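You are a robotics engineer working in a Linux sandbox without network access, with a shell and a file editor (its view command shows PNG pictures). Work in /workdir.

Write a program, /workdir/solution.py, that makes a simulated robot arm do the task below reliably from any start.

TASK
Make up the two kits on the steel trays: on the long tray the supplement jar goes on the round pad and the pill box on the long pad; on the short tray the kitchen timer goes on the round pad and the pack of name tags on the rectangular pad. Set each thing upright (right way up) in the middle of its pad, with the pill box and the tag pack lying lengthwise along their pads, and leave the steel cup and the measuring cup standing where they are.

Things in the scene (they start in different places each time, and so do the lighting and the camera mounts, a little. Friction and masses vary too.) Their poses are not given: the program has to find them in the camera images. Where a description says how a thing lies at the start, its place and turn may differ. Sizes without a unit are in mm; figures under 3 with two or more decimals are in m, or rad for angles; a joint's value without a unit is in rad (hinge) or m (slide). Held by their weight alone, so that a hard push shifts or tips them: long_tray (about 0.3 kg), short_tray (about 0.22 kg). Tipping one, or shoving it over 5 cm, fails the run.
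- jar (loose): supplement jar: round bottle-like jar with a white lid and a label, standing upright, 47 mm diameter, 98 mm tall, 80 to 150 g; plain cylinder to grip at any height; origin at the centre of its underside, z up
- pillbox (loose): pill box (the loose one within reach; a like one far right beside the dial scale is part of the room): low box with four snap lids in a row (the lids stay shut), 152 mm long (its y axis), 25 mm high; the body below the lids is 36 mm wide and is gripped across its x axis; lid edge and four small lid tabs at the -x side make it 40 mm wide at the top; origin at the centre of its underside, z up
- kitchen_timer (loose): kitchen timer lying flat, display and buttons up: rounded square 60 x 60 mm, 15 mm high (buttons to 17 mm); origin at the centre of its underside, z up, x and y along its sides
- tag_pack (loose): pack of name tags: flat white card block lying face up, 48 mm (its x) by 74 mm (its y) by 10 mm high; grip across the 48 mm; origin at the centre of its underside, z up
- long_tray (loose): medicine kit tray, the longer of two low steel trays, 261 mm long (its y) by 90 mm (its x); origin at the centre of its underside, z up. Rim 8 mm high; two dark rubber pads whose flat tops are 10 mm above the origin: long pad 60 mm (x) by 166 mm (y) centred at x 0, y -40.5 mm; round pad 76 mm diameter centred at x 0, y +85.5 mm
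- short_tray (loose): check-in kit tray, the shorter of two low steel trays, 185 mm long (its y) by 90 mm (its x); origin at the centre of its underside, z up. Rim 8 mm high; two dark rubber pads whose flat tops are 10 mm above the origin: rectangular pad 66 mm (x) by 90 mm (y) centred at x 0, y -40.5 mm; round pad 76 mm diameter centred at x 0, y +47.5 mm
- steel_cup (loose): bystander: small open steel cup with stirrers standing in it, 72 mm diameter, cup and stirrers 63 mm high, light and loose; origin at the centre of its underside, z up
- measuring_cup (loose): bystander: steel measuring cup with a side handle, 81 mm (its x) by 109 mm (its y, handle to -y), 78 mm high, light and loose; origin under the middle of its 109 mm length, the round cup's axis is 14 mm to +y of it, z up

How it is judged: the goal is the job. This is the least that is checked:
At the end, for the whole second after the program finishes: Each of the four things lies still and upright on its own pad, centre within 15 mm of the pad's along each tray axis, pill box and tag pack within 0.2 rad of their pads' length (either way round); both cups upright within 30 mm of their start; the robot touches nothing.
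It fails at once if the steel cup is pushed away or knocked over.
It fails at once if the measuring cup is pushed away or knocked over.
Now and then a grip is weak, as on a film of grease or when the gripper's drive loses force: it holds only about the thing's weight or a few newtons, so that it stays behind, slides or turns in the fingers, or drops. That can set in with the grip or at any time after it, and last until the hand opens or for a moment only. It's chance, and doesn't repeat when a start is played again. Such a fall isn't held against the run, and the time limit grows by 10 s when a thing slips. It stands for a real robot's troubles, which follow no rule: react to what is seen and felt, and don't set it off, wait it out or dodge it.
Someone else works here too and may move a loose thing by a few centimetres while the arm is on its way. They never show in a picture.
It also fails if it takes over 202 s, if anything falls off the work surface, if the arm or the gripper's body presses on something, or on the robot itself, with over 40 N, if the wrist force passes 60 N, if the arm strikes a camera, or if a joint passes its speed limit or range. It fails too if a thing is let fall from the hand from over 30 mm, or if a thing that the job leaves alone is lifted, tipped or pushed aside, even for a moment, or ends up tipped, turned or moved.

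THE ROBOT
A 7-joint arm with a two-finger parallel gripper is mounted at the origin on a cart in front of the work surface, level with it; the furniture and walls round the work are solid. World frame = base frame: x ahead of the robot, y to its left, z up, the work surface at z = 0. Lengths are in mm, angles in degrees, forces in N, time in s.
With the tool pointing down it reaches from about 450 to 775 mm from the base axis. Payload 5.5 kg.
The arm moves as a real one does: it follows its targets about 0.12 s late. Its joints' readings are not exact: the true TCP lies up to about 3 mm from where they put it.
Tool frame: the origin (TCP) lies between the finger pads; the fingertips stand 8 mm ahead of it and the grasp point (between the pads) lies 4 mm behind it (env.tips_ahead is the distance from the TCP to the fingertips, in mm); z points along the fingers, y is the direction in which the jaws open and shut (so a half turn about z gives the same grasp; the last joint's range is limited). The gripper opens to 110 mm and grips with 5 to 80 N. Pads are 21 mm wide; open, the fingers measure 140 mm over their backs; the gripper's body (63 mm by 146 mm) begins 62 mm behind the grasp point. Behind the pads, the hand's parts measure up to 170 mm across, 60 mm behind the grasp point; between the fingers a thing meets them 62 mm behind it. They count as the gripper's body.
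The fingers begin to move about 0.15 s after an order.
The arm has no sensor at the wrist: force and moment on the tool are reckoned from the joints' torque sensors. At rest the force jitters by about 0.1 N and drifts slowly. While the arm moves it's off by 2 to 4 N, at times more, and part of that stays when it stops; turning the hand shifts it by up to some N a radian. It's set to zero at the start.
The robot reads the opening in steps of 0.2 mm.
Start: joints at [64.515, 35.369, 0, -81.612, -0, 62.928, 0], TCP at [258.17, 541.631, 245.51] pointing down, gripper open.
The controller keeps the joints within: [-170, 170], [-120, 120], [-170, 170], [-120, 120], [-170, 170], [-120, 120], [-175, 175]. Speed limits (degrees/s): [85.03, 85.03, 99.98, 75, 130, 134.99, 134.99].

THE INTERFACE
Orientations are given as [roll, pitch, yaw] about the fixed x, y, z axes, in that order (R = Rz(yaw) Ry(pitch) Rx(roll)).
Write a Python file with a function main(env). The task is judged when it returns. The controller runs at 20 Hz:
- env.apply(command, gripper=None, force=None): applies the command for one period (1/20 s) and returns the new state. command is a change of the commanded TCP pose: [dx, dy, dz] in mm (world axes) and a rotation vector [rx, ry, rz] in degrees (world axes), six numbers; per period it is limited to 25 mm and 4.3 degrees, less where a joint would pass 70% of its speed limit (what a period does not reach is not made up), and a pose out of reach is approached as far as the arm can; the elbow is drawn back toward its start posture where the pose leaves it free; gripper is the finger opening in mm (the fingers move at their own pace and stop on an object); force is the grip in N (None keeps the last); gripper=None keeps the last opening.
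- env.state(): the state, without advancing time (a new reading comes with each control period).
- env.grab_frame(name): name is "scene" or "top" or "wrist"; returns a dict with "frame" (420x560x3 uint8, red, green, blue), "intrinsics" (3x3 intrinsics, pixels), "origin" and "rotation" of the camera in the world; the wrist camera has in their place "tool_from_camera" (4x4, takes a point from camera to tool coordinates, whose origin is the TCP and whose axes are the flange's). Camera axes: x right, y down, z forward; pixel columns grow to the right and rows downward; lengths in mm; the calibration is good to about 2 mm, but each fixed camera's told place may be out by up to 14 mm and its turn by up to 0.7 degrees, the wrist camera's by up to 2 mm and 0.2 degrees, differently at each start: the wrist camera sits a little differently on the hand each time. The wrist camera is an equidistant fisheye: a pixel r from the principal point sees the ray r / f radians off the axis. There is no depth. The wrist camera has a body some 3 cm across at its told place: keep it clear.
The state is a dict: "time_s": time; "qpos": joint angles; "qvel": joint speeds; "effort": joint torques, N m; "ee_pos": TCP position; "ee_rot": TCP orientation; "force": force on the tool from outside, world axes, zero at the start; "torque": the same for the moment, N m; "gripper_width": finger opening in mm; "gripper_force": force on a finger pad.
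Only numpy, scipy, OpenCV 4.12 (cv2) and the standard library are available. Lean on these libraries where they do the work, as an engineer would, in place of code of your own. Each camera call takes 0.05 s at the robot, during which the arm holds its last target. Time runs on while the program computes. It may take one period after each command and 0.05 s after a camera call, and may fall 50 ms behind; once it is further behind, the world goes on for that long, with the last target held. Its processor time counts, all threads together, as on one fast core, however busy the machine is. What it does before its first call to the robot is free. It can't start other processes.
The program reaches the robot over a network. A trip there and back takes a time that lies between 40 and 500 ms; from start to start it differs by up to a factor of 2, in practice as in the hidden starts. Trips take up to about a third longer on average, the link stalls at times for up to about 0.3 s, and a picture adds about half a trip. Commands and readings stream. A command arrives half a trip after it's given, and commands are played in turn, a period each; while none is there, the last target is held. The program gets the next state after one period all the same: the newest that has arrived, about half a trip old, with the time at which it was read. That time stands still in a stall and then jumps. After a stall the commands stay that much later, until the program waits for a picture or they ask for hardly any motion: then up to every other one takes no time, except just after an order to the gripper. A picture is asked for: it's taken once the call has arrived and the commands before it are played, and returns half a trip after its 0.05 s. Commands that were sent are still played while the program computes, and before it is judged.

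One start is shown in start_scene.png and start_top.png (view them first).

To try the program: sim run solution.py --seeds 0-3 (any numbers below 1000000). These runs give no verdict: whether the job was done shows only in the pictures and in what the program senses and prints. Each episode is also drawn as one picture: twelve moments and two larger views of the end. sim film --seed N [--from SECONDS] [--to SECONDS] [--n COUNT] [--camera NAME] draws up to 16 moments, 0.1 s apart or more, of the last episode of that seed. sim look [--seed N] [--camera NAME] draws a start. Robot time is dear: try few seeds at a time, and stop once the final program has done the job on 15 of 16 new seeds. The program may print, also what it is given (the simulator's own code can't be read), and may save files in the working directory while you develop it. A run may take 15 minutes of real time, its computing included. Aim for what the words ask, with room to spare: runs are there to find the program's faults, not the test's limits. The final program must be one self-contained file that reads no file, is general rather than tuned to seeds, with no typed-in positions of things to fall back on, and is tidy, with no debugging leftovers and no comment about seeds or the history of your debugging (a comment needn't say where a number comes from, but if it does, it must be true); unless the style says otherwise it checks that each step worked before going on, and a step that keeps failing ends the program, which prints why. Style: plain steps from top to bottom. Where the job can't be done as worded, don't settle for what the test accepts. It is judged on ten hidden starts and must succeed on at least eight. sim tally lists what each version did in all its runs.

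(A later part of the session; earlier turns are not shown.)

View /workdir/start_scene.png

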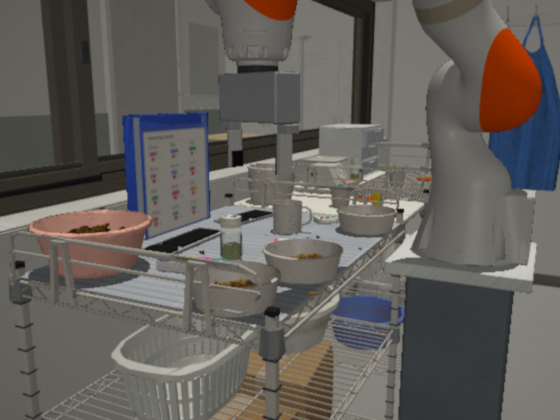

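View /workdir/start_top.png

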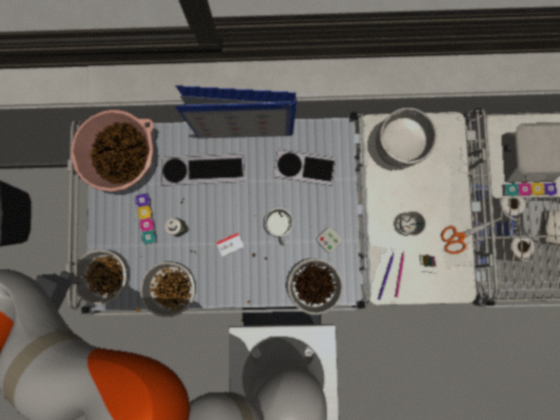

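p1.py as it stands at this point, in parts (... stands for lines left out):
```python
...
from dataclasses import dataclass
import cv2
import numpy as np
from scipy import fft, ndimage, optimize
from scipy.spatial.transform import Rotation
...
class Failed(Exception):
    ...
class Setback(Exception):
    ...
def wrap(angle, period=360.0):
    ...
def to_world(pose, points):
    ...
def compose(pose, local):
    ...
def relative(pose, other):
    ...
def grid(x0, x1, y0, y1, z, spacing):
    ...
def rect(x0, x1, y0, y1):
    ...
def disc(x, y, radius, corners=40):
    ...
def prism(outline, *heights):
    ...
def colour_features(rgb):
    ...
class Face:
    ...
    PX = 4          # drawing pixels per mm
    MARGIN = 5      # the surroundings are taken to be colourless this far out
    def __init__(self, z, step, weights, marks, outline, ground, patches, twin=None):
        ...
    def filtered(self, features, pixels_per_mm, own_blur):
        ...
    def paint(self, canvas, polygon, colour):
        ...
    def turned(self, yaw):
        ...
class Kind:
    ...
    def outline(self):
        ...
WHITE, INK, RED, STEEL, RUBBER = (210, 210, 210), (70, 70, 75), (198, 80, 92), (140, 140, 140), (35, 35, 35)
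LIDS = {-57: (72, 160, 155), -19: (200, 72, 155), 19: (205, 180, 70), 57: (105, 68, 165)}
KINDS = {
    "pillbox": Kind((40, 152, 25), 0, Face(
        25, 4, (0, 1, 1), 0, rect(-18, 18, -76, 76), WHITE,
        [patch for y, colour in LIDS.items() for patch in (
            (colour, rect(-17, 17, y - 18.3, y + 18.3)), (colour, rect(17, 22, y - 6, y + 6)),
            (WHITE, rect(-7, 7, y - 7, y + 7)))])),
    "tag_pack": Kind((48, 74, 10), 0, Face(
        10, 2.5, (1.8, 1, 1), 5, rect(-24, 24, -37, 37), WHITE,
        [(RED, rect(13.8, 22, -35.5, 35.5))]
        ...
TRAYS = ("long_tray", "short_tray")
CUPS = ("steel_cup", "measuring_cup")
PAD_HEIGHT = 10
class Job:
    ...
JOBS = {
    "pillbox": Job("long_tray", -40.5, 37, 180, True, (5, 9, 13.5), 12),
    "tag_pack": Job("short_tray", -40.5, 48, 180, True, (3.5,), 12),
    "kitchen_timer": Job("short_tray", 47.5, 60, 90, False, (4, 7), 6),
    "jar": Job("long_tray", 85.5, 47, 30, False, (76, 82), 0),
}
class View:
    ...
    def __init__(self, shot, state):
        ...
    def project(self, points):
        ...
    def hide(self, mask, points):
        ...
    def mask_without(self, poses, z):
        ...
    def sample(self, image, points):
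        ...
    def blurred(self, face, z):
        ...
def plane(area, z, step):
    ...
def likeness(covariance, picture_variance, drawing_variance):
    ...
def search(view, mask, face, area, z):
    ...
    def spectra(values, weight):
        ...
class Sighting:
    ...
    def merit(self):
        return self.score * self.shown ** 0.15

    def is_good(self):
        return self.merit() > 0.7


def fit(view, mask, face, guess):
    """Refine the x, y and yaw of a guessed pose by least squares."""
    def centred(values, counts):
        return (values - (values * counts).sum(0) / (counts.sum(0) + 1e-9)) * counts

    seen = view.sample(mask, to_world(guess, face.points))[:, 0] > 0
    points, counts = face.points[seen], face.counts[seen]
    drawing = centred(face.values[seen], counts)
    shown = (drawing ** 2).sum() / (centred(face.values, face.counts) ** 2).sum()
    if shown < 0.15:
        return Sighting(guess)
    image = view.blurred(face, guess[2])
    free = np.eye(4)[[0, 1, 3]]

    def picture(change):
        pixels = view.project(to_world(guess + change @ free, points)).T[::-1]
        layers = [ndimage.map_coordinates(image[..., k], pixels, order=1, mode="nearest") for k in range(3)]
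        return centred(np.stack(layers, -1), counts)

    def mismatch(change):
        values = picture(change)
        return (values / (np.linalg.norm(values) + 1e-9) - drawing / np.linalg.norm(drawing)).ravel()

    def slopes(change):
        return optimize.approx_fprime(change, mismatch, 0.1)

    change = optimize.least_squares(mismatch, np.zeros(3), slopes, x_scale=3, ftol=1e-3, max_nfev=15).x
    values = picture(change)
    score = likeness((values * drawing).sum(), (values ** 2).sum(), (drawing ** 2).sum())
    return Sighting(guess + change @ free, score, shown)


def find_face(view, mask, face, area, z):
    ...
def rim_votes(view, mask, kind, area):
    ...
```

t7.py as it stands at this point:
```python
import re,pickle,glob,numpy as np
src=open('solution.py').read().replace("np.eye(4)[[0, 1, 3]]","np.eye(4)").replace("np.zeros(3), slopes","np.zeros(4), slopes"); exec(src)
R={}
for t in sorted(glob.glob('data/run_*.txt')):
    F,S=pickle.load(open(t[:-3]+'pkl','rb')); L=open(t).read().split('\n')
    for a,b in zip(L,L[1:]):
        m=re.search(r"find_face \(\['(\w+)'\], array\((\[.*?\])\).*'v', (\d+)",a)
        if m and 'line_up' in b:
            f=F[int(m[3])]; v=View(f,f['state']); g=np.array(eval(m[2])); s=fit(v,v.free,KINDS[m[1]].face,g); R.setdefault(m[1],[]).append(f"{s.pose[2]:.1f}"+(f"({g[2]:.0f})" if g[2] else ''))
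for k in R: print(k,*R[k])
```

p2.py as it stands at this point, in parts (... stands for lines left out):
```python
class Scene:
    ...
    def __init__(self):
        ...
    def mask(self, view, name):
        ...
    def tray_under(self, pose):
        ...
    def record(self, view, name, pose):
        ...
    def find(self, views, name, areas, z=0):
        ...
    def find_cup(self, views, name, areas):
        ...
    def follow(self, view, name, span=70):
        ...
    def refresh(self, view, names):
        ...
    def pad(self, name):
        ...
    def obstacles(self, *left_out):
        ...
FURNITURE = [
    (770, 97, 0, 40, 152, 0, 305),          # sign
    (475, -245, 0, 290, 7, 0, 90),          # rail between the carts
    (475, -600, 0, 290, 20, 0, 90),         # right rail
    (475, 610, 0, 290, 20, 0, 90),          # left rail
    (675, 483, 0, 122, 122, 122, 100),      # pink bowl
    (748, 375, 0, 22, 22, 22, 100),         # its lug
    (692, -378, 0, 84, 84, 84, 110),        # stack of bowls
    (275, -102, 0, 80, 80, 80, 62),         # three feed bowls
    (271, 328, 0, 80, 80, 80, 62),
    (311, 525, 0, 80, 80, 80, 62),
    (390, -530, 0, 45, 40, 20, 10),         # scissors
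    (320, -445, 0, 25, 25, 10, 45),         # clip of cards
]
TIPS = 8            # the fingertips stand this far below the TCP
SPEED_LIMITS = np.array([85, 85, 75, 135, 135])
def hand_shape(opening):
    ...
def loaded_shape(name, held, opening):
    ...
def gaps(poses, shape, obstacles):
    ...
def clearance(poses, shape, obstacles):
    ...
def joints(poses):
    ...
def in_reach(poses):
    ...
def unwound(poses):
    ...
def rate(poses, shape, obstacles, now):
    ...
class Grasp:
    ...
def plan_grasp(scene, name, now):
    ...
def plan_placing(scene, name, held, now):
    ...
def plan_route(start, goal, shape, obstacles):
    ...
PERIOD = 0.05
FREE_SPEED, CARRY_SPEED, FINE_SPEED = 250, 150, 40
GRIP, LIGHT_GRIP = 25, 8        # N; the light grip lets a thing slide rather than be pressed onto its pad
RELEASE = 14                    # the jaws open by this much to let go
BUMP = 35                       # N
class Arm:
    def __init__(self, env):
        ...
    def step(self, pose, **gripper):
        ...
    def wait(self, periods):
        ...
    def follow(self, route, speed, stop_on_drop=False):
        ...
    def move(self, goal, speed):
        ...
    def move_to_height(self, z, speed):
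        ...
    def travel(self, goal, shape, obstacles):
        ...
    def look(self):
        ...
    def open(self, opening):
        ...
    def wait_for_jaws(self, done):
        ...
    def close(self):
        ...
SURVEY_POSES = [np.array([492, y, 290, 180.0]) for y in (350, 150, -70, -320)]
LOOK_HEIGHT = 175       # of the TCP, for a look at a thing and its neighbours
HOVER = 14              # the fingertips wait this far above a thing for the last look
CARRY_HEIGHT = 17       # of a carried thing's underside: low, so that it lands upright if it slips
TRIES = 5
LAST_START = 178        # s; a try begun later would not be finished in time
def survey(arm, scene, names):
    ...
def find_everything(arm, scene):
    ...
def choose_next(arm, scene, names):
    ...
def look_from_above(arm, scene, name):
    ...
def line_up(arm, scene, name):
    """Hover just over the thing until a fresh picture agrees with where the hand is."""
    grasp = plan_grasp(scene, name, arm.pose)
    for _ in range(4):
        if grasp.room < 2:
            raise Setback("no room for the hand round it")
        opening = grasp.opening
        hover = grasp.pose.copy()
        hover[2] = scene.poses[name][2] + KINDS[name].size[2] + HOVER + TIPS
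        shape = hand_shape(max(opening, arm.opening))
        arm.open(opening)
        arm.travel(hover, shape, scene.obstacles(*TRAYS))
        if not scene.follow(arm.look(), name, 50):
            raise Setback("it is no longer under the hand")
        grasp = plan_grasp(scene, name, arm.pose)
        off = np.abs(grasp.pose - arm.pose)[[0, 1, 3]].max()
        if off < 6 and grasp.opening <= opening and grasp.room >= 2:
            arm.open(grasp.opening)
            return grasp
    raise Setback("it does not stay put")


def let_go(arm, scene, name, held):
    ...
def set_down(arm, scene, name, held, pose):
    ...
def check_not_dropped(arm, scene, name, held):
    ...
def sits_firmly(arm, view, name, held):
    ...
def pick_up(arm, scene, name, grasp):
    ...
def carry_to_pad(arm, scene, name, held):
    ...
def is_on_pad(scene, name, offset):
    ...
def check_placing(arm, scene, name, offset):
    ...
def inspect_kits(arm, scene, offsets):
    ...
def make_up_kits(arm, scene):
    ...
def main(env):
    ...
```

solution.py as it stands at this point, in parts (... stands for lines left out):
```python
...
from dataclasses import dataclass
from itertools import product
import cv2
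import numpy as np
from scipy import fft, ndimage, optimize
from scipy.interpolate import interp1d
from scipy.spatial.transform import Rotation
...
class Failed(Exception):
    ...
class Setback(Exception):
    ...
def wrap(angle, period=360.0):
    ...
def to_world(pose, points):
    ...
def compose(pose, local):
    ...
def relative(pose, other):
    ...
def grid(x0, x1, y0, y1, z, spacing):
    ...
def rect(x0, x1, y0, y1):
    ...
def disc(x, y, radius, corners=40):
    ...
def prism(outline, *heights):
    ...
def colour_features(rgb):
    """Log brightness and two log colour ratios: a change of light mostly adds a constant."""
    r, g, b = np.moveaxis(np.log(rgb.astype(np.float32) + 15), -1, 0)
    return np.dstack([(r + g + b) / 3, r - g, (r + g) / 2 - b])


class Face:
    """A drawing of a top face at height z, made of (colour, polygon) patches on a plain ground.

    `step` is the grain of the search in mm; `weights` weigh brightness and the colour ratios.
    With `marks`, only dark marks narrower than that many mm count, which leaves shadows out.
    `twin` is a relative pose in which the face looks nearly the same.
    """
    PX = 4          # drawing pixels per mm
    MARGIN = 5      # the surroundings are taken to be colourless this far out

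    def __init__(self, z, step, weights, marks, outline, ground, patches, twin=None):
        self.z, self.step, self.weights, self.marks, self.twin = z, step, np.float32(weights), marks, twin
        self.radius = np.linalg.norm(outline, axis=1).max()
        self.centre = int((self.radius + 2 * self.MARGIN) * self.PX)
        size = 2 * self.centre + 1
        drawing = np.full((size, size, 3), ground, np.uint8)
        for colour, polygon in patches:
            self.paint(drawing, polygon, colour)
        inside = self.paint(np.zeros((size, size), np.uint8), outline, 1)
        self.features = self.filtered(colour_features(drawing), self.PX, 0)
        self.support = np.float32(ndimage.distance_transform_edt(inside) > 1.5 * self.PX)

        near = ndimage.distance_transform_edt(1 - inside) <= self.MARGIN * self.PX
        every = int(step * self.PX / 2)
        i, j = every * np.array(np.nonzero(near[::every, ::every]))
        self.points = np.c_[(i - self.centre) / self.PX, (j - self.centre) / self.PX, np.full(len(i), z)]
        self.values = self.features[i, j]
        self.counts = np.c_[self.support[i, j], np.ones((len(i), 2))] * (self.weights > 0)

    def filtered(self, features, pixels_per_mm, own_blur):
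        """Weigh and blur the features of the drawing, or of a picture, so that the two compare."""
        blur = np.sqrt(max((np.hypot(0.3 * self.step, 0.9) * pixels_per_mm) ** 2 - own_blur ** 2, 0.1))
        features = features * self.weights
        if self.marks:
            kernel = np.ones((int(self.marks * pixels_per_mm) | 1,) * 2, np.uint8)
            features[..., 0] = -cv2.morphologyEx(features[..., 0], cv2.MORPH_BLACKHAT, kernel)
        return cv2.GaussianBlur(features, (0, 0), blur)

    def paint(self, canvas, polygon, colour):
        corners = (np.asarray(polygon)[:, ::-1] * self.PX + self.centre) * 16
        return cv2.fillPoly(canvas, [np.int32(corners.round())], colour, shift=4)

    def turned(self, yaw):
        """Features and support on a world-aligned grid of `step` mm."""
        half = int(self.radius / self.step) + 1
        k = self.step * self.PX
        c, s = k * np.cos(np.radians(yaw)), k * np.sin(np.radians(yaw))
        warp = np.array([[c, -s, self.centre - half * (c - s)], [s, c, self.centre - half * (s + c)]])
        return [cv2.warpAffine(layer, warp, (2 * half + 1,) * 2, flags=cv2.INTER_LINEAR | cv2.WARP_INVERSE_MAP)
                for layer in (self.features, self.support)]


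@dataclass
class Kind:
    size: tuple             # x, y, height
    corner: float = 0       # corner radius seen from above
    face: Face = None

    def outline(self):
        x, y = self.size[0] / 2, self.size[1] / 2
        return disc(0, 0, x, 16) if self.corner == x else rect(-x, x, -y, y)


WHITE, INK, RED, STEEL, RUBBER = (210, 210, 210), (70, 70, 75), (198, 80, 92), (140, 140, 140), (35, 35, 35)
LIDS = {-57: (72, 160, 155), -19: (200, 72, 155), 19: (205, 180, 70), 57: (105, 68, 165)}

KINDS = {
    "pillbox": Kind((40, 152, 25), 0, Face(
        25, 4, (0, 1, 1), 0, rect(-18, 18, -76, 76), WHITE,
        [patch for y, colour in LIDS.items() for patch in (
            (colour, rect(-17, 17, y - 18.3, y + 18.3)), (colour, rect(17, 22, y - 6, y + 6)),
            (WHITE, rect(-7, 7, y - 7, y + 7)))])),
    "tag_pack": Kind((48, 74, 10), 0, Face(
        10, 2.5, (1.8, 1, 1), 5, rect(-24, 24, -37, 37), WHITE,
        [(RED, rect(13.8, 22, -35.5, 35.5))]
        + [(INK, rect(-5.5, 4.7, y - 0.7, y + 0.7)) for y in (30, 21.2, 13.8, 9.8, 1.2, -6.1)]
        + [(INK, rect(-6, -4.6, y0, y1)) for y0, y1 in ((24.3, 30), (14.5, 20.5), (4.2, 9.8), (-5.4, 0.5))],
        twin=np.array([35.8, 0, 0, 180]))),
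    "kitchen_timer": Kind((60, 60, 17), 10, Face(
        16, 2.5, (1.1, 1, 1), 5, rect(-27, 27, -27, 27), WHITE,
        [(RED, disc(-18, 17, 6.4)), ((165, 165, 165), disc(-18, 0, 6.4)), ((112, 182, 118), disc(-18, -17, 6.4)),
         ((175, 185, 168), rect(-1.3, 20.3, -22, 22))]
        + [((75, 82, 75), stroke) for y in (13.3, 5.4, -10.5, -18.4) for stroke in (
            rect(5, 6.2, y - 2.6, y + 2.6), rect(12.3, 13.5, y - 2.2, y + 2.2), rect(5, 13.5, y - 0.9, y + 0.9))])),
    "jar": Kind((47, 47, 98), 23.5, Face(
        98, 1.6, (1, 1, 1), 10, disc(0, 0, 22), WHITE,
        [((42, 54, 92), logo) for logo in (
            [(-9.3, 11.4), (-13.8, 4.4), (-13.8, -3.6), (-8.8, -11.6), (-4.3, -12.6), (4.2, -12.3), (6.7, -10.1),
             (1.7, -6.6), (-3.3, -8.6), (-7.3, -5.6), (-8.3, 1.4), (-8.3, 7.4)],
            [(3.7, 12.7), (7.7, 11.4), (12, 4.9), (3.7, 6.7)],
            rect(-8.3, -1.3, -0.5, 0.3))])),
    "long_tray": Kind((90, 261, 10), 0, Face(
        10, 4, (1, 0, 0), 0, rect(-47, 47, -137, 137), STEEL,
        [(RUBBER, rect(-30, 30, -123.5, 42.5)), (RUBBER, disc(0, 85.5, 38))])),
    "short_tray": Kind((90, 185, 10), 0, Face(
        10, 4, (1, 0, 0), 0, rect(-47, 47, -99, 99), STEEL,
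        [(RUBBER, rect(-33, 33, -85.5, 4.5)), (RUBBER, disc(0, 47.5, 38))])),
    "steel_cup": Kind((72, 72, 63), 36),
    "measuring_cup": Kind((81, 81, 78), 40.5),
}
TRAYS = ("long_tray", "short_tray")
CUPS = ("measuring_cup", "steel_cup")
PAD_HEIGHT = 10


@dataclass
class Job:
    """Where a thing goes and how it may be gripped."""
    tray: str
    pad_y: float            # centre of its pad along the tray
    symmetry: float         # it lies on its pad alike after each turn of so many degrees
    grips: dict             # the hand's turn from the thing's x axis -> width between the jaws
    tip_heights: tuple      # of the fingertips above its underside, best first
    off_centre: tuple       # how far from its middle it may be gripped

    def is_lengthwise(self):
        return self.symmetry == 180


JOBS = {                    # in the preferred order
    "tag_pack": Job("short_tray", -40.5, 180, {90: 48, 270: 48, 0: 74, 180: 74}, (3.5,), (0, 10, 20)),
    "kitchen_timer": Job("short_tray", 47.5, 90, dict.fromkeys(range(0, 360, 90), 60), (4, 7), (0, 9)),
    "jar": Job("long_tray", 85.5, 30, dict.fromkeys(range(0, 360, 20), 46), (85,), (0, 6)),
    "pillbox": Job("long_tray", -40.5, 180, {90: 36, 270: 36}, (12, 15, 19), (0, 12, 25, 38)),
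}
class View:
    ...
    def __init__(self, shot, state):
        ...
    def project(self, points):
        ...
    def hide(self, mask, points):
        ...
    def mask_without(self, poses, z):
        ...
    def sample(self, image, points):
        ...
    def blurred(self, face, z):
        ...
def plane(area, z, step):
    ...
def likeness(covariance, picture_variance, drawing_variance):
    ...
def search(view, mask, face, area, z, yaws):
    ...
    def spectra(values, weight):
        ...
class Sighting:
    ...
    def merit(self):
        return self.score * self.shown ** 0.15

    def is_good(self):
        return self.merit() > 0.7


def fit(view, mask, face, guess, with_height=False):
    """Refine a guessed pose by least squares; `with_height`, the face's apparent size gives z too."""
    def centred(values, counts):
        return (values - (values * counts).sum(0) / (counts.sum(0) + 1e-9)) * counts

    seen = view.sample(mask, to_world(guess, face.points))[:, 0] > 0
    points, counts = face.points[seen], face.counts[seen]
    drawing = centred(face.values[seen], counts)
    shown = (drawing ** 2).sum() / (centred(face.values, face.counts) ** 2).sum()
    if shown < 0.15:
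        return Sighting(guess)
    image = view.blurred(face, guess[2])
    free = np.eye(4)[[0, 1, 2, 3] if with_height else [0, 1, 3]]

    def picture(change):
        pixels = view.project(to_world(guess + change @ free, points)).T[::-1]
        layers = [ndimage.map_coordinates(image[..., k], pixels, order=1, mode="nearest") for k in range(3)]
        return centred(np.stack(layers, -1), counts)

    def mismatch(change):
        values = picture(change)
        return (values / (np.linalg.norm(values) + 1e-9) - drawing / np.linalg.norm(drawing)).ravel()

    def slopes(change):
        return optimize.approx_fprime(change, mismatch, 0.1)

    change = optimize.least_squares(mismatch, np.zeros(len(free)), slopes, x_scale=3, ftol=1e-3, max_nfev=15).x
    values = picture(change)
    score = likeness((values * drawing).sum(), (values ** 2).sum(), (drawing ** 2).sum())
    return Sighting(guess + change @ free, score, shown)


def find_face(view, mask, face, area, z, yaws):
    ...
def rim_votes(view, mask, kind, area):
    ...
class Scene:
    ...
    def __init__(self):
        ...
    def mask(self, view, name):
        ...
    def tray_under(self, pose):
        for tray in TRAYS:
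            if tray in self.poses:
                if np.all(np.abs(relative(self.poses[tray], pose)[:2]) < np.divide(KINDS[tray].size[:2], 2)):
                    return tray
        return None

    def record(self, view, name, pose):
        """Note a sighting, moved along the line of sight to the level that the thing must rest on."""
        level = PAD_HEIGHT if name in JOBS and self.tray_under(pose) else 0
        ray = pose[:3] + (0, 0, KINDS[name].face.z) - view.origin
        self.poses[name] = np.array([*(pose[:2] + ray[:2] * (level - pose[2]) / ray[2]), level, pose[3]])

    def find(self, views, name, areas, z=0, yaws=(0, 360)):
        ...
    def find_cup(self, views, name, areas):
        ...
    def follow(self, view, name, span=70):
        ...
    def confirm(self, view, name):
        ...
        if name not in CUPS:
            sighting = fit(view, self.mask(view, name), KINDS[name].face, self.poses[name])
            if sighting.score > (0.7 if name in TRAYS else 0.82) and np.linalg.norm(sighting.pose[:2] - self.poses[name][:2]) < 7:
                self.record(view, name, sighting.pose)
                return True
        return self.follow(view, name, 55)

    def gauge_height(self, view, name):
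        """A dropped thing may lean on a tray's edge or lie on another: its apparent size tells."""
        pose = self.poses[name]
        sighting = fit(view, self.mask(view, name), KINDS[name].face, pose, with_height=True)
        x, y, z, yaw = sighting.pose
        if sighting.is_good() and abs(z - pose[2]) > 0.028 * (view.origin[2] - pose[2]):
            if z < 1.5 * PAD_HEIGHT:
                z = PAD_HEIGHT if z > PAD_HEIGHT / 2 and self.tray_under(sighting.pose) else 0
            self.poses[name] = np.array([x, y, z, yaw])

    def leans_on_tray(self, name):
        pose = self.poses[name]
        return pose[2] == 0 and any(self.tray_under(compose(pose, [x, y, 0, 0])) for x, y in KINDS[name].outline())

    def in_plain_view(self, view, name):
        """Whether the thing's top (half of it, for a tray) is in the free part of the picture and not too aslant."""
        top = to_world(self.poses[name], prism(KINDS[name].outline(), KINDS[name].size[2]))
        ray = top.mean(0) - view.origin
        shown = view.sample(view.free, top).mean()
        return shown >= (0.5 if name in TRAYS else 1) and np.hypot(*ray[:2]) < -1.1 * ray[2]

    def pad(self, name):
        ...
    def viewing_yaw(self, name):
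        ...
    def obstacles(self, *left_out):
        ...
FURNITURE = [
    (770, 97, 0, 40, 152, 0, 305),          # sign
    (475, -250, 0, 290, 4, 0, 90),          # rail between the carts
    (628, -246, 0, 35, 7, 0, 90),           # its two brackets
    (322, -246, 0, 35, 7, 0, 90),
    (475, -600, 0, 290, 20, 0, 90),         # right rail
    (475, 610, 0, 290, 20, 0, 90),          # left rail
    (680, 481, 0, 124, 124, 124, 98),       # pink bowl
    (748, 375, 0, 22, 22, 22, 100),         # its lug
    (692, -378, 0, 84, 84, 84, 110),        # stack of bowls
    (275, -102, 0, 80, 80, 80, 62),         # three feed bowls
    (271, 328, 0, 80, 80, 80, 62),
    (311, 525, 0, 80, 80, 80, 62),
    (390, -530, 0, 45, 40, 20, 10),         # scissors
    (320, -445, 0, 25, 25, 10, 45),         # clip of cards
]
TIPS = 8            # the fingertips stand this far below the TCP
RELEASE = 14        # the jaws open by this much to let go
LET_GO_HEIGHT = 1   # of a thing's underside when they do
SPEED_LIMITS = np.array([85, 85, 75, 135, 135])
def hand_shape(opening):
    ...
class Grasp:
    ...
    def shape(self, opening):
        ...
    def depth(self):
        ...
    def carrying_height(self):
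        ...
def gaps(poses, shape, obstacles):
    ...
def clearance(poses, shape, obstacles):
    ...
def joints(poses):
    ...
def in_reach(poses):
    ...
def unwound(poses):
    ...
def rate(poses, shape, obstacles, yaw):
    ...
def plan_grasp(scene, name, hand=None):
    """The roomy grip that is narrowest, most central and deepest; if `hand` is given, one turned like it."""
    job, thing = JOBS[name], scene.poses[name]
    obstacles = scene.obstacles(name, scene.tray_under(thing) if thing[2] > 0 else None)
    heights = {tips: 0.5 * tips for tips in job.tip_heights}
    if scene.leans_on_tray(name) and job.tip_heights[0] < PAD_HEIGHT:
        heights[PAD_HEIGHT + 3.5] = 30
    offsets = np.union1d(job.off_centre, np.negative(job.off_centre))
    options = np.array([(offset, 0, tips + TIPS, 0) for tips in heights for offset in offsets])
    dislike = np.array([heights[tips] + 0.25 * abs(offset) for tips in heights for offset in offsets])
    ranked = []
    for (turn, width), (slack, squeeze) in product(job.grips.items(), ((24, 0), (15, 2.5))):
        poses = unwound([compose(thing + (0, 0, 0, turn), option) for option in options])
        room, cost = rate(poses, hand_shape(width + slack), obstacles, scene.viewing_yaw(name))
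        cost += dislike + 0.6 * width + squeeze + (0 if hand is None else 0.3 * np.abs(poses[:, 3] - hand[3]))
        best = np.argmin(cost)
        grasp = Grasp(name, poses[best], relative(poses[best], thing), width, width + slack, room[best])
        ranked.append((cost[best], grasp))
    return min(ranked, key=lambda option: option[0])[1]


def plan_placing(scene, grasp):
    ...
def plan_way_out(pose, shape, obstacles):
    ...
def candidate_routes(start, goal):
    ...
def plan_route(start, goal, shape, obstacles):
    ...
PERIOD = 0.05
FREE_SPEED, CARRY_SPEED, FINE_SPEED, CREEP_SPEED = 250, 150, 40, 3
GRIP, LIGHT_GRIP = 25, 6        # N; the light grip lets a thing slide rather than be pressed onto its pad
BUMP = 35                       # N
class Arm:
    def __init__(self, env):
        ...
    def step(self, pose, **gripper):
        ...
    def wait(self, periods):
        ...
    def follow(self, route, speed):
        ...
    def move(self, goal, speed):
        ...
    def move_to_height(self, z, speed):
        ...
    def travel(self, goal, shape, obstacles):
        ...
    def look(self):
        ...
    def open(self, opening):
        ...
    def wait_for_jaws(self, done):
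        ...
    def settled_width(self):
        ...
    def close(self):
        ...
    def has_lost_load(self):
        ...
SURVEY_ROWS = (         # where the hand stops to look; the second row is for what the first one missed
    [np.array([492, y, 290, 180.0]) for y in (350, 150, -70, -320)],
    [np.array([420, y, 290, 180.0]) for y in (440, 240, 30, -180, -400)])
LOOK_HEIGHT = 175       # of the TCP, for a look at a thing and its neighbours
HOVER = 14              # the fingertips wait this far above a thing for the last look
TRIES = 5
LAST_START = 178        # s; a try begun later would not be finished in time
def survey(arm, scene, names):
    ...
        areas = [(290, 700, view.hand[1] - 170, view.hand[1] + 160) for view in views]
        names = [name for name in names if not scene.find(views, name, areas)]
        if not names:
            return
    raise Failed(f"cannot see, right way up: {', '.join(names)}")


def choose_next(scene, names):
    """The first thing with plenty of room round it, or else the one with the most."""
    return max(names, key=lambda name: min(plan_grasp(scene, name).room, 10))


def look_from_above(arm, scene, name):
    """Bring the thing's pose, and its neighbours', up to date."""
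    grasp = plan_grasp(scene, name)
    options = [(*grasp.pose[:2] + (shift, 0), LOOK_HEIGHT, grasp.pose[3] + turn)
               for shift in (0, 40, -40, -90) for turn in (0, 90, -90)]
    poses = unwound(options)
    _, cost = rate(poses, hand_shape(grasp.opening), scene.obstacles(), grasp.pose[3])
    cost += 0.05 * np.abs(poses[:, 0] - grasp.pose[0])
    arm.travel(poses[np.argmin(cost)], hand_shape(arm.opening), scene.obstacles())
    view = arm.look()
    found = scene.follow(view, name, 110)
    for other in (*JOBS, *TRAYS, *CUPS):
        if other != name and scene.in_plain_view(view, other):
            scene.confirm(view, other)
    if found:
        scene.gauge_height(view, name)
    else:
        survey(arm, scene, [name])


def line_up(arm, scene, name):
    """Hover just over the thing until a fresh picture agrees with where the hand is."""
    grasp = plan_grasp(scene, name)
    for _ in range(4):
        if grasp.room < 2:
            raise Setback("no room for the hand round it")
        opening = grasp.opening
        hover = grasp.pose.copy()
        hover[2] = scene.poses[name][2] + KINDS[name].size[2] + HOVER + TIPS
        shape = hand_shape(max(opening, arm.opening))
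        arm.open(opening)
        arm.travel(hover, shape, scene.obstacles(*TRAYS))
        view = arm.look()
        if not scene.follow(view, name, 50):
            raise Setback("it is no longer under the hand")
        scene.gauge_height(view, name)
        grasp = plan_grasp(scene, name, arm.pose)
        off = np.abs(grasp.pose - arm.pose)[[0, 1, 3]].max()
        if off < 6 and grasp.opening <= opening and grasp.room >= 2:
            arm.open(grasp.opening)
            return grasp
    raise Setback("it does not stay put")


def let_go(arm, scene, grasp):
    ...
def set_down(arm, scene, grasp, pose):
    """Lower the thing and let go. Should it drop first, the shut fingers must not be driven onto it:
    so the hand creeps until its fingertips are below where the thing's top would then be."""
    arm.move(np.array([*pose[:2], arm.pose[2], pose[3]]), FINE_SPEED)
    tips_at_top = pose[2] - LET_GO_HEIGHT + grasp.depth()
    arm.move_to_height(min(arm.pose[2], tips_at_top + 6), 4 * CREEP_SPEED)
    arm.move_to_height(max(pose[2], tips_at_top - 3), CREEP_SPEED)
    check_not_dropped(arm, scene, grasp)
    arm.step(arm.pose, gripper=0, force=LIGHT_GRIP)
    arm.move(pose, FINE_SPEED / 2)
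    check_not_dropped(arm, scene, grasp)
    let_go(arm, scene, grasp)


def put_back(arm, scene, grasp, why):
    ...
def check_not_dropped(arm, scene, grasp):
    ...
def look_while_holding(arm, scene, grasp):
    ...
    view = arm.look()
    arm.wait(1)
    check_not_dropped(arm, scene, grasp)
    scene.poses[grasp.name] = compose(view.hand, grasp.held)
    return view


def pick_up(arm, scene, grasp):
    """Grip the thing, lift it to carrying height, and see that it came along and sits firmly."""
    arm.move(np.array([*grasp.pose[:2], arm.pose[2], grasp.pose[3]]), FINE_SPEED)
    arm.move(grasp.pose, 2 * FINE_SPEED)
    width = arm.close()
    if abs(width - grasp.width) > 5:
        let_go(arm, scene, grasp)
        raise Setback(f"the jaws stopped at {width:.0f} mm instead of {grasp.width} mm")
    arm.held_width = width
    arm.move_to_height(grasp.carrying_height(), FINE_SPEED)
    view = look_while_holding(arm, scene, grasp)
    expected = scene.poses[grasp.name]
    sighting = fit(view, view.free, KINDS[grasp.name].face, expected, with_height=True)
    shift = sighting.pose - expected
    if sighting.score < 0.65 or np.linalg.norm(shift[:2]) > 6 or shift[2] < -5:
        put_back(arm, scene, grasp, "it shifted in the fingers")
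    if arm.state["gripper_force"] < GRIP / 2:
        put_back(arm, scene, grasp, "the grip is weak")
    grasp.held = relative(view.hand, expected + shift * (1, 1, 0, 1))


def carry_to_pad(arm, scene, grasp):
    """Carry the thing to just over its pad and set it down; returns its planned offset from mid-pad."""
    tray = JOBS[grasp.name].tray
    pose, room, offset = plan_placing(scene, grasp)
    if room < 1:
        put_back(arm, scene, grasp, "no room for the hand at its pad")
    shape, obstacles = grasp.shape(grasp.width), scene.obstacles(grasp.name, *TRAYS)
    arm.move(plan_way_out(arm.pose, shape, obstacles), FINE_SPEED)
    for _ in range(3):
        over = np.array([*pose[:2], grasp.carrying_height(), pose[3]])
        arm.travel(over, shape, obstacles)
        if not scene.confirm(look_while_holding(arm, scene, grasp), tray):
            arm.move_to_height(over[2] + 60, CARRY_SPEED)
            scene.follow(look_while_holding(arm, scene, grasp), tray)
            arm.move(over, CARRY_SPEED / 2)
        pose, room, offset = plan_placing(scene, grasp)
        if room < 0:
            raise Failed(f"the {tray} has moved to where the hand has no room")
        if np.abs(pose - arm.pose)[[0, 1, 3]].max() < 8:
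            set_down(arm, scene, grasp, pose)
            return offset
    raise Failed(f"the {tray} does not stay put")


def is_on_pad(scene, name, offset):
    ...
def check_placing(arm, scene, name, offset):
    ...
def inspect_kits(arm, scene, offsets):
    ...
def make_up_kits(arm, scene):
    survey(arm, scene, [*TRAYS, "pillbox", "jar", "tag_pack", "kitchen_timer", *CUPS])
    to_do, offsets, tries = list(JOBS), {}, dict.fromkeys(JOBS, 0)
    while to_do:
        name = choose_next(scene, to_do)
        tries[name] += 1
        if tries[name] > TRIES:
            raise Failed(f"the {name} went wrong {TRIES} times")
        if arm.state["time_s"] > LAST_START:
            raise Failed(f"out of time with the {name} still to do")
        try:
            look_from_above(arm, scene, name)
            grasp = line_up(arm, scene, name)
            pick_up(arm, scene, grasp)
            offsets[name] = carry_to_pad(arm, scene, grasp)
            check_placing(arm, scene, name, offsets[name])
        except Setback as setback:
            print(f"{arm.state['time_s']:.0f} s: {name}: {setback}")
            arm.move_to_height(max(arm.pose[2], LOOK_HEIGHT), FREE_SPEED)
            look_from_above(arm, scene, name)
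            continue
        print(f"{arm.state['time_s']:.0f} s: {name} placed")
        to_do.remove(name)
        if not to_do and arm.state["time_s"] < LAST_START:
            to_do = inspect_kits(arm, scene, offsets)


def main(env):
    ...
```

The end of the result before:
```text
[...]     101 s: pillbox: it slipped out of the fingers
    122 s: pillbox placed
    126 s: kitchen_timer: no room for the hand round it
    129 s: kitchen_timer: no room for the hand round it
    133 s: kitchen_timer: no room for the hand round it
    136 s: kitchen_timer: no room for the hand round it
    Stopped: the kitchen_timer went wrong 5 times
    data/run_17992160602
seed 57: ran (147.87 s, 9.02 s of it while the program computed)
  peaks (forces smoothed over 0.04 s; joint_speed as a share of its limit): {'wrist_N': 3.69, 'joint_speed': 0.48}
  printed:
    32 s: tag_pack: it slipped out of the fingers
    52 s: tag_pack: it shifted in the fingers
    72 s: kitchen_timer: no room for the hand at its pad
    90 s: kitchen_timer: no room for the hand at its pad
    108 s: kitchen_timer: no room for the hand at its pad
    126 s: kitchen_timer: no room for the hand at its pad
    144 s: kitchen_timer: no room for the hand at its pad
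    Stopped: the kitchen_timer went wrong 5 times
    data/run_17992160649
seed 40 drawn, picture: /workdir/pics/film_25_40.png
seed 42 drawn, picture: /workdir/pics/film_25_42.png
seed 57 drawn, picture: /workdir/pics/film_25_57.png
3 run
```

```bash
cd /workdir; for r in 17992160305 17992160649; do echo; grep -v "plan_route.*climb 0" data/run_$r.txt | cut -c1-150 | tail -n +2 | grep -v "'jar'\|jar " | head -32; done; grep -A6 "INJECT kit" data/run_17992160602.txt;  tail -8 data/run_17992160602.txt; python3 - <<'E'
import pickle,cv2,numpy as np
def g(r,ids):
    F,S=pickle.load(open(f'data/run_{r}.pkl','rb')); return np.hstack([F[i]['frame'][...,::-1] for i in ids])
cv2.imwrite('m0.png',np.vstack([g(17992160305,(8,9,10)),g(17992160649,(8,9,10)),g(17992160602,(14,15,-1))]))
E
```

View /workdir/m0.png

```text

  18.7 find_face (['tag_pack'], array([464.4, 241.5,   0. , 324.6]), 0.92, 1.0, 'v', 4)
  18.8 CONFIRM short_tray True [-0.4 -2.   0.  -0. ] 0.97 1.0 v 4
  21.0 find_face (['tag_pack'], array([464.3, 241.2,   0. , 324.8]), 0.96, 1.0, 'v', 5)
  21.0 line_up tag_pack [464.3 241.2  11.5 234.8] held [  0.    0.  -11.5  90. ] open 72 room 52
  25.1 INHAND tag_pack [-0.4 -0.   0.   0. ] 0.95 0.97 47.7 25 v 6
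  25.1 plan_placing [635.  173.5  22.5 265.7] room 20 [0. 0.]
  26.0 INJECT tag_pack [576.3 195.8  22.5 345.3] [ 14.7 -70.9]
  30.8 find_face (['tag_pack'], array([576.3, 194.5,   0. , 350.2]), 0.91, 1.0, 'v', 8)
  30.8 CONFIRM short_tray True [ 1.6 -0.9  0.   0.1] 0.95 0.89 v 8
  33.7 find_face (['tag_pack'], array([582.5, 194.1,   0. , 350.6]), 0.89, 1.0, 'v', 9)
  33.8 CONFIRM long_tray True [-2.1  1.5  0.   0. ] 0.95 0.95 v 9
  33.8 CONFIRM short_tray True [ 0.5 -0.9  0.  -0.5] 0.96 0.6 v 9
  36.1 find_face (['tag_pack'], array([584.4, 193.6,   0. ,  -9.5]), 0.85, 0.99, 'v', 10)
  36.2 line_up tag_pack [555.7 199.1  11.5 350.4] held [ 20.   -0.  -11.5   0. ] open 98 room 21
  40.5 INHAND tag_pack [ 7.4 -1.1  0.   0. ] 0.59 0.63 73.6 25 v 11
  49.2 find_face (['tag_pack'], array([581.8, 193.7,   1. , 351.1]), 0.89, 1.0, 'v', 12)
  49.3 CONFIRM long_tray True [ 0.2  0.3  0.  -0.1] 0.96 0.71 v 12
  49.3 CONFIRM short_tray True [0.  0.4 0.  0.1] 0.96 0.72 v 12
  50.9 find_face (['tag_pack'], array([582.1, 193.6,   0. , 351.2]), 0.89, 1.0, 'v', 13)
  51.1 CONFIRM long_tray True [ 0. -0.  0.  0.] 0.96 0.72 v 13
  51.1 CONFIRM short_tray True [ 0.  -0.1  0.  -0. ] 0.96 0.72 v 13
  53.4 find_face (['tag_pack'], array([584.2, 193.3,   0. ,  -8.8]), 0.84, 1.0, 'v', 14)
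  55.0 find_face (['tag_pack'], array([584.1, 193.3,   0. , 351.6]), 0.85, 1.0, 'v', 15)
  56.6 find_face (['tag_pack'], array([583.5, 193.4,   0. ,  -8.7]), 0.86, 0.99, 'v', 16)
  56.7 line_up tag_pack [556.2 198.3  11.5 350.8] held [ 20.   -0.  -11.5   0. ] open 98 room 21
  60.5 INHAND tag_pack [ 6.4 -1.   0.  -0.1] 0.6 0.63 73.6 25 v 17
  69.3 find_face (['tag_pack'], array([581.5, 193.3,   1. , 351.8]), 0.89, 1.0, 'v', 18)
  69.4 CONFIRM long_tray True [-0.  0.  0. -0.] 0.96 0.72 v 18
  69.4 CONFIRM short_tray True [-0.   0.1  0.   0. ] 0.96 0.73 v 18
  71.0 find_face (['tag_pack'], array([581.9, 193.3,   0. , 352. ]), 0.89, 1.0, 'v', 19)
  71.1 CONFIRM long_tray True [ 0.1 -0.1  0.   0. ] 0.96 0.72 v 19
  71.1 CONFIRM short_tray True [ 0.1 -0.1  0.  -0. ] 0.96 0.72 v 19

  19.9 find_face (['tag_pack'], array([459.8, 329.5,   0. , 354.9]), 0.92, 1.0, 'v', 4)
  19.9 CONFIRM long_tray True [-0.1  0.3  0.   1.2] 0.95 0.29 v 4
  22.4 find_face (['tag_pack'], array([459.4, 328.5,   0. , 355. ]), 0.96, 1.0, 'v', 5)
  22.5 line_up tag_pack [459.4 328.5  11.5 265. ] held [  0.    0.  -11.5  90. ] open 72 room 26
  26.7 INHAND tag_pack [ 0.7 -0.1  0.   0.1] 0.96 0.97 47.7 25 v 6
  26.7 plan_placing [ 633.8 -141.9   22.5  274.4] room 56 [0. 0.]
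  29.6 INJECT tag_pack [590.8   1.   22.5 361.9] [-12.5  12. ]
  34.7 find_face (['tag_pack'], array([589.5,  -3.6,   0. , 359.5]), 0.91, 1.0, 'v', 7)
  34.8 CONFIRM long_tray True [ 2.9  0.5  0.  -1.1] 0.97 0.34 v 7
  34.8 CONFIRM short_tray True [-0.7  1.2  0.   0.3] 0.95 0.76 v 7
  36.9 find_face (['tag_pack'], array([588.8,  -5.1,   0. , 359.7]), 0.91, 0.98, 'v', 8)
  36.9 CONFIRM long_tray True [-0.3  0.2  0.  -0.1] 0.97 0.6 v 8
  36.9 CONFIRM short_tray True [-0.9  1.8  0.  -0.3] 0.92 0.51 v 8
  39.2 find_face (['tag_pack'], array([589.4,   0.3,  16.9, 358.5]), 0.93, 1.0, 'v', 9)
  41.2 find_face (['tag_pack'], array([588.2,  -6.6,   0. , 359.8]), 0.88, 0.89, 'v', 10)
  41.2 line_up tag_pack [589.3  19.5  11.5 269.3] held [ 20.    0.  -11.5  90. ] open 72 room 8
  45.4 INHAND tag_pack [-0.2  2.2  0.  -1.5] 0.77 0.78 47.9 25 v 11
  54.2 find_face (['tag_pack'], array([589.4,  -5.5,   1. , 358.7]), 0.89, 1.0, 'v', 12)
  54.3 CONFIRM long_tray True [-0.2 -0.1  0.  -0. ] 0.97 0.61 v 12
  54.3 CONFIRM short_tray True [ 1.  -0.   0.   1.6] 0.93 0.41 v 12
  59.3 find_face (['kitchen_timer'], array([447.1,  43.1,   0. , 323.5]), 0.93, 1.0, 'v', 13)
  59.3 CONFIRM short_tray True [-1.5 -4.1  0.  -1.7] 0.96 0.85 v 13
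  61.6 find_face (['kitchen_timer'], array([446.8,  43.5,   0. , 323.3]), 0.94, 1.0, 'v', 14)
  61.6 line_up kitchen_timer [446.8  43.5  12.   53.3] held [  0.   0. -12. -90.] open 84 room 31
  66.0 INHAND kitchen_timer [ 1.6  0.1  0.  -0.2] 0.94 1.0 60.3 25 v 15
  66.0 plan_placing [625.2 -64.5  23.   94.7] room -0 [ -0. -11.]
  75.2 find_face (['kitchen_timer'], array([448.5,  41.9,   1. , 323.5]), 0.93, 1.0, 'v', 16)
  75.2 CONFIRM short_tray True [ 0.4 -0.3  0.   0.1] 0.95 0.86 v 16
  77.0 find_face (['kitchen_timer'], array([448.6,  42.1,   0. , 323.4]), 0.93, 1.0, 'v', 17)
  77.0 CONFIRM short_tray True [ 0. -0.  0.  0.] 0.95 0.87 v 17
  79.3 find_face (['kitchen_timer'], array([448.3,  42.4,   0. , 323.1]), 0.94, 1.0, 'v', 18)
  79.3 line_up kitchen_timer [448.3  42.4  12.   53.1] held [  0.   0. -12. -90.] open 84 room 31
  59.9 INJECT kitchen_timer [570.9  82.8  29.    6.1] [-27.3  30.8]
  63.0 plan_route [587.9  32.9 175.   96.1] climb 0
  64.5 find_face (['kitchen_timer'], array([561. ,  84.6,   0. ,  10.4]), 0.88, 0.95, 'v', 18)
  64.6 CONFIRM long_tray True [ 2.3  0.4  0.  -0.4] 0.92 0.19 v 18
  64.6 CONFIRM short_tray True [-0.4  0.6  0.   0.5] 0.91 0.72 v 18
  64.7 plan_route [453.4  22.1 175.   94.1] climb 0
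  67.0 find_face (['jar'], array([454.2,  21.4,   0. ,  -6.5]), 0.86, 1.0, 'v', 19)
 136.3 find_face (['long_tray'], None, 0.0, 0.0, 'v', 40)
 136.3 CONFIRM long_tray False [0. 0. 0. 0.] 0.0 0.0 v 40
 136.3 CONFIRM short_tray True [ 0. -0.  0.  0.] 0.92 0.61 v 40
 136.3 plan_route [561.5  84.3 175.   99.5] climb 0
 137.8 find_face (['kitchen_timer'], array([561.5,  84.4,   0. ,   9.6]), 0.89, 1.0, 'v', 41)
 137.8 find_face (['long_tray'], None, 0.0, 0.0, 'v', 41)
 137.8 CONFIRM long_tray False [0. 0. 0. 0.] 0.0 0.0 v 41
 137.8 CONFIRM short_tray True [ 0.  0.  0. -0.] 0.92 0.61 v 41
```

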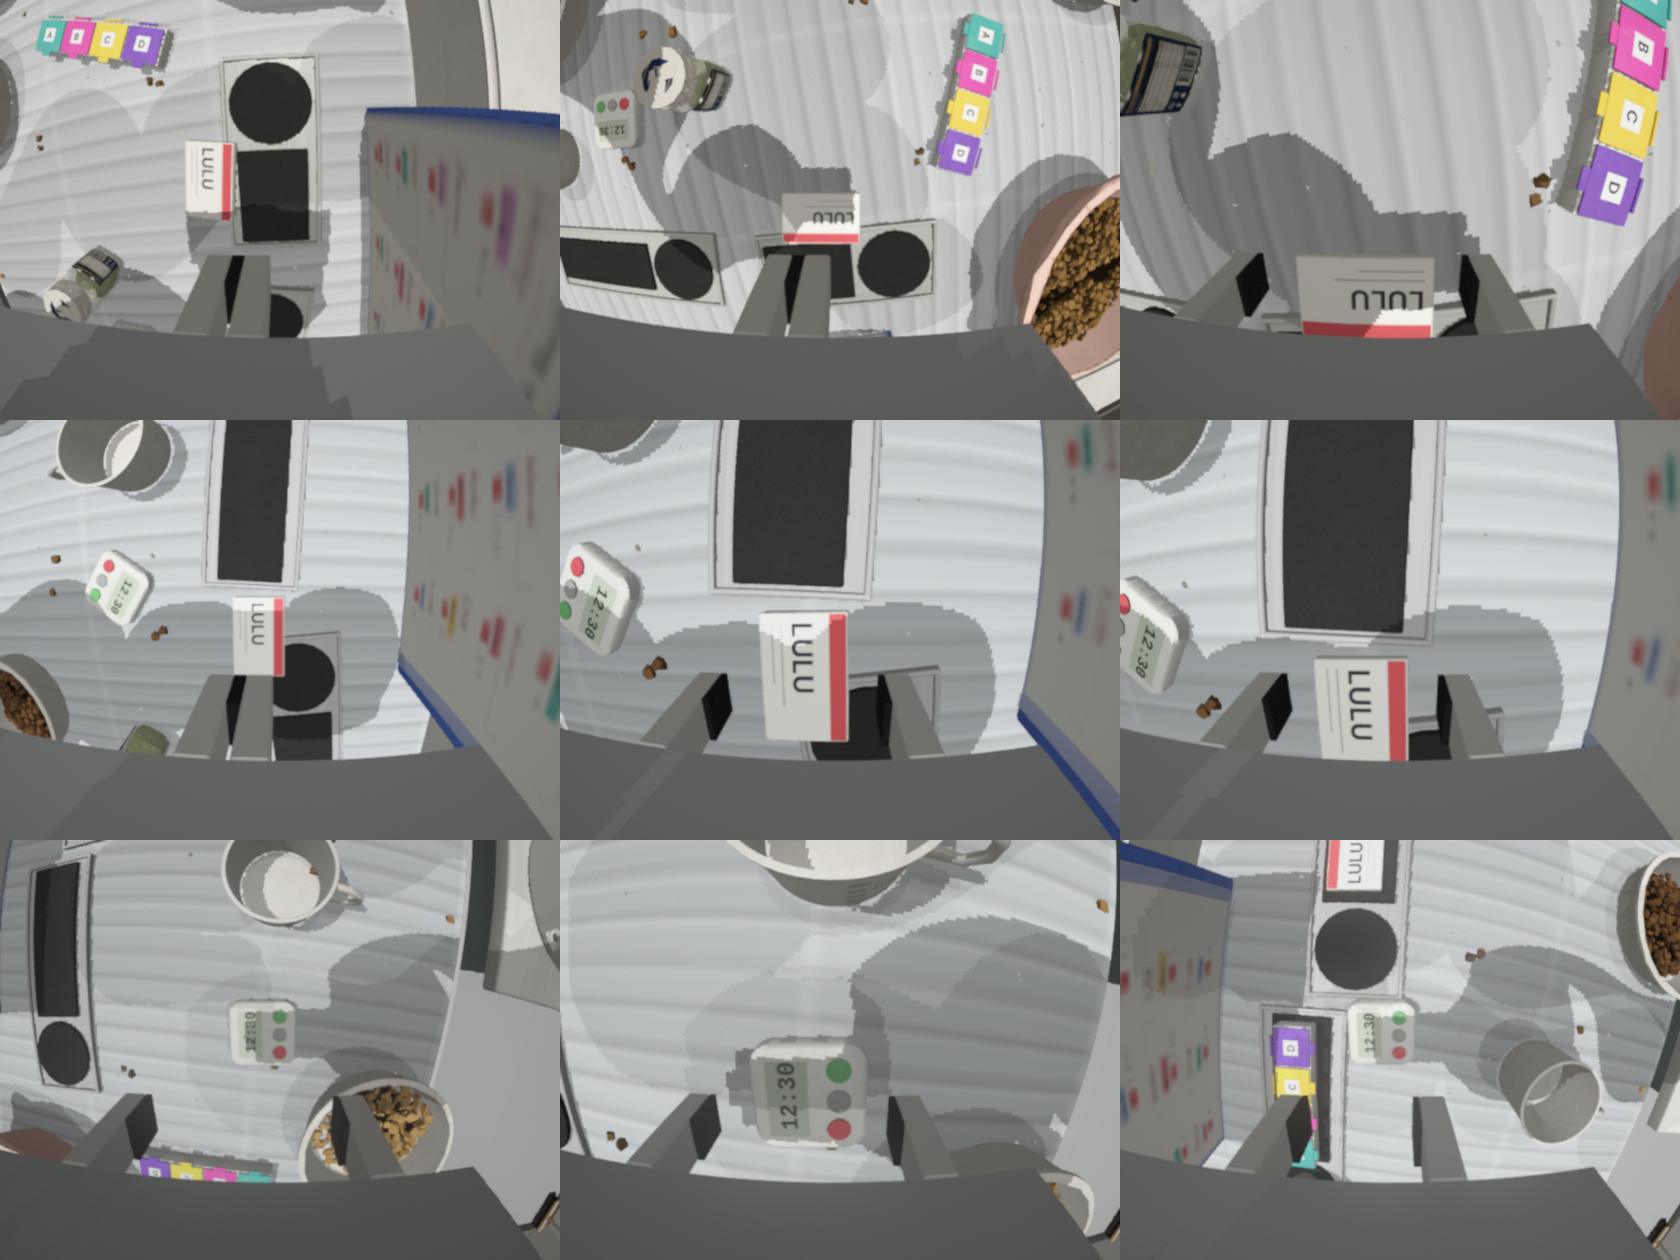

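```bash
cd /workdir; python3 - <<'E'
s=open('solution.py').read()
def R(a,b):
    global s
    assert s.count(a)==1,(s.count(a),a); s=s.replace(a,b)
def B(a,b,new):
    global s
    i=s.index(a); j=s.index(b,i); s=s[:i]+new+s[j:]
B("    def gauge_height","    def in_plain_view","")
B("    def record","    def find(",'''    def leans_on_tray(self, name, pose):
        corners = [compose(pose, [x, y, 0, 0]) for x, y in KINDS[name].outline()]
        return name in JOBS and not self.tray_under(pose) and any(map(self.tray_under, corners))

    def record(self, view, name, pose):
        """Note a sighting, moved along the line of sight to the height at which the thing must lie."""
        level = PAD_HEIGHT if name in JOBS and self.tray_under(pose) else 0
        middle = PAD_HEIGHT / 2 if self.leans_on_tray(name, pose) else level
        ray = pose[:3] + (0, 0, KINDS[name].face.z) - view.origin
        self.poses[name] = np.array([*(pose[:2] + ray[:2] * (middle - pose[2]) / ray[2]), level, pose[3]])

''')
R("scene.leans_on_tray(name) and","scene.leans_on_tray(name, thing) and")
R("scene.obstacles(name, scene.tray_under(thing) if thing[2] > 0 else None)","scene.obstacles(name, scene.tray_under(thing) if thing[2] >= PAD_HEIGHT else None)")
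R('''def fit(view, mask, face, guess, with_height=False):
    """Refine a guessed pose by least squares; `with_height`, the face's apparent size gives z too."""''','''def fit(view, mask, face, guess):
    """Refine the x, y and yaw of a guessed pose by least squares."""''')
R("np.eye(4)[[0, 1, 2, 3] if with_height else [0, 1, 3]]","np.eye(4)[[0, 1, 3]]")
R("np.zeros(len(free))","np.zeros(3)")
R('''    if found:
        scene.gauge_height(view, name)
    else:
''','''    if not found:
''')
R('''        view = arm.look()
        if not scene.follow(view, name, 50):
            raise Setback("it is no longer under the hand")
        scene.gauge_height(view, name)
''','''        if not scene.follow(arm.look(), name, 50):
            raise Setback("it is no longer under the hand")
''')
R('''    view = arm.look()
    found = scene.follow(view, name, 110)
    for other in (*JOBS, *TRAYS, *CUPS):
        if other != name and scene.in_plain_view(view, other):
            scene.confirm(view, other)
    if not found:
''','''    view = arm.look()
    found = scene.follow(view, name, 110)
    for other in (*JOBS, *TRAYS, *CUPS):
        if other != name and scene.in_plain_view(view, other):
            scene.confirm(view, other)
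    if not found:
''')
B("def pick_up","    arm.move(np.array",'''def pick_up(arm, scene, grasp, first_try):
    """Grip the thing, lift it to carrying height, and see that it came along and sits firmly.

    On later tries it may have been lying askew, so a crooked hold passes: the pad will level it.
    """
''')
B("    sighting = fit(view, view.free, KINDS[grasp.name]","\n\ndef carry_to_pad",'''    if arm.state["gripper_force"] < GRIP / 2:
        put_back(arm, scene, grasp, "the grip is weak")
    sighting = fit(view, view.free, KINDS[grasp.name].face, expected)
    if sighting.score > 0.65 and np.linalg.norm(sighting.pose[:2] - expected[:2]) < 4.5:
        grasp.held = relative(view.hand, sighting.pose)
    elif first_try:
        put_back(arm, scene, grasp, "it shifted in the fingers")
''')
R("pick_up(arm, scene, grasp)\n","pick_up(arm, scene, grasp, tries[name] == 1)\n")
B("def choose_next","def look_from_above",'''def choose_next(scene, names):
    """Of the things that can be both gripped and set down: the first with plenty of room, or the roomiest."""
    def ease(name):
        grasp = plan_grasp(scene, name)
        return min(grasp.room, plan_placing(scene, grasp)[1]) >= MIN_ROOM, min(grasp.room, 10)

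    return max(names, key=ease)


''')
R("if grasp.room < 2:","if grasp.room < MIN_ROOM:"); R("grasp.room >= 2:","grasp.room >= MIN_ROOM:")
R("    if room < 1:\n        put_back","    if room < MIN_ROOM:\n        put_back")
R("TRIES = 5\n","MIN_ROOM = 1.5          # no grip or setting down is tried with less clearance\nTRIES = 5\n")
R("(4, 7), (0, 9))","(4, 7), (0, 9, 16, 22))")
open('solution.py','w').write(s)
E
sed -i "s/^DROP=.*/DROP=list(np.random.default_rng().permutation(['pillbox','kitchen_timer','tag_pack'])[:2])/" inj.py
cat solution.py wrap.py inj.py > dbg_drop.py; sim run dbg_drop.py --seeds 40,42,57,61
```

```text
seed 40: ran (151.39 s, 10.28 s of it while the program computed)
  peaks (forces smoothed over 0.04 s; joint_speed as a share of its limit): {'wrist_N': 4.04, 'joint_speed': 0.5}
  printed:
    35 s: tag_pack placed
    51 s: kitchen_timer: it slipped out of the fingers
    71 s: kitchen_timer placed
    90 s: jar placed
    107 s: pillbox: it slipped out of the fingers
    118 s: pillbox: the jaws stopped at 41 mm instead of 36 mm
    128 s: pillbox: the jaws stopped at 41 mm instead of 36 mm
    137 s: pillbox: the jaws stopped at 41 mm instead of 36 mm
    147 s: pillbox: the jaws stopped at 41 mm instead of 36 mm
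    Stopped: the pillbox went wrong 5 times
    data/run_17992162456
seed 42: ran (147.07 s, 10.41 s of it while the program computed)
  peaks (forces smoothed over 0.04 s; joint_speed as a share of its limit): {'wrist_N': 3.65, 'joint_speed': 0.5}
  printed:
    27 s: tag_pack: it slipped out of the fingers
    48 s: tag_pack placed
    62 s: kitchen_timer: it slipped out of the fingers
    84 s: jar placed
    109 s: pillbox placed
    114 s: kitchen_timer: no room for the hand round it
    123 s: kitchen_timer: no room for the hand round it
    132 s: kitchen_timer: no room for the hand round it
    141 s: kitchen_timer: no room for the hand round it
    Stopped: the kitchen_timer went wrong 5 times
    data/run_17992162450
seed 57: ran (150.1 s, 9.87 s of it while the program computed)
  peaks (forces smoothed over 0.04 s; joint_speed as a share of its limit): {'wrist_N': 3.65, 'joint_speed': 0.49}
  printed:
    32 s: tag_pack: it slipped out of the fingers
    58 s: jar placed
    80 s: tag_pack placed
    95 s: kitchen_timer: it slipped out of the fingers
    117 s: kitchen_timer placed
    142 s: pillbox placed
    jar: +1.0, -0.7 mm from mid-pad
    pillbox: +1.5, +0.0 mm, +0.4 deg from mid-pad
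    tag_pack: +2.0, +2.7 mm, -0.3 deg from mid-pad
    kitchen_timer: +0.5, -1.6 mm from mid-pad
    Both kits are made up.
    data/run_17992162308
seed 61: ran (148.5 s, 10.77 s of it while the program computed)
  peaks (forces smoothed over 0.04 s; joint_speed as a share of its limit): {'wrist_N': 3.58, 'joint_speed': 0.5}; upsets: ['pillbox was moved 24 mm at 18.2 s']
  printed:
    28 s: tag_pack: it slipped out of the fingers
    46 s: kitchen_timer: it slipped out of the fingers
    68 s: jar placed
    94 s: pillbox placed
    120 s: kitchen_timer placed
    141 s: tag_pack placed
    tag_pack: +2.7, +3.7 mm, +0.5 deg from mid-pad
    kitchen_timer: +0.3, +0.7 mm from mid-pad
    jar: -0.8, -0.1 mm from mid-pad
    pillbox: +0.1, +0.4 mm, +0.6 deg from mid-pad
    Both kits are made up.
    data/run_17992162437
seed 40 drawn, picture: /workdir/pics/film_29_40.png
seed 42 drawn, picture: /workdir/pics/film_29_42.png
seed 57 drawn, picture: /workdir/pics/film_29_57.png
seed 61 drawn, picture: /workdir/pics/film_29_61.png
4 run
```

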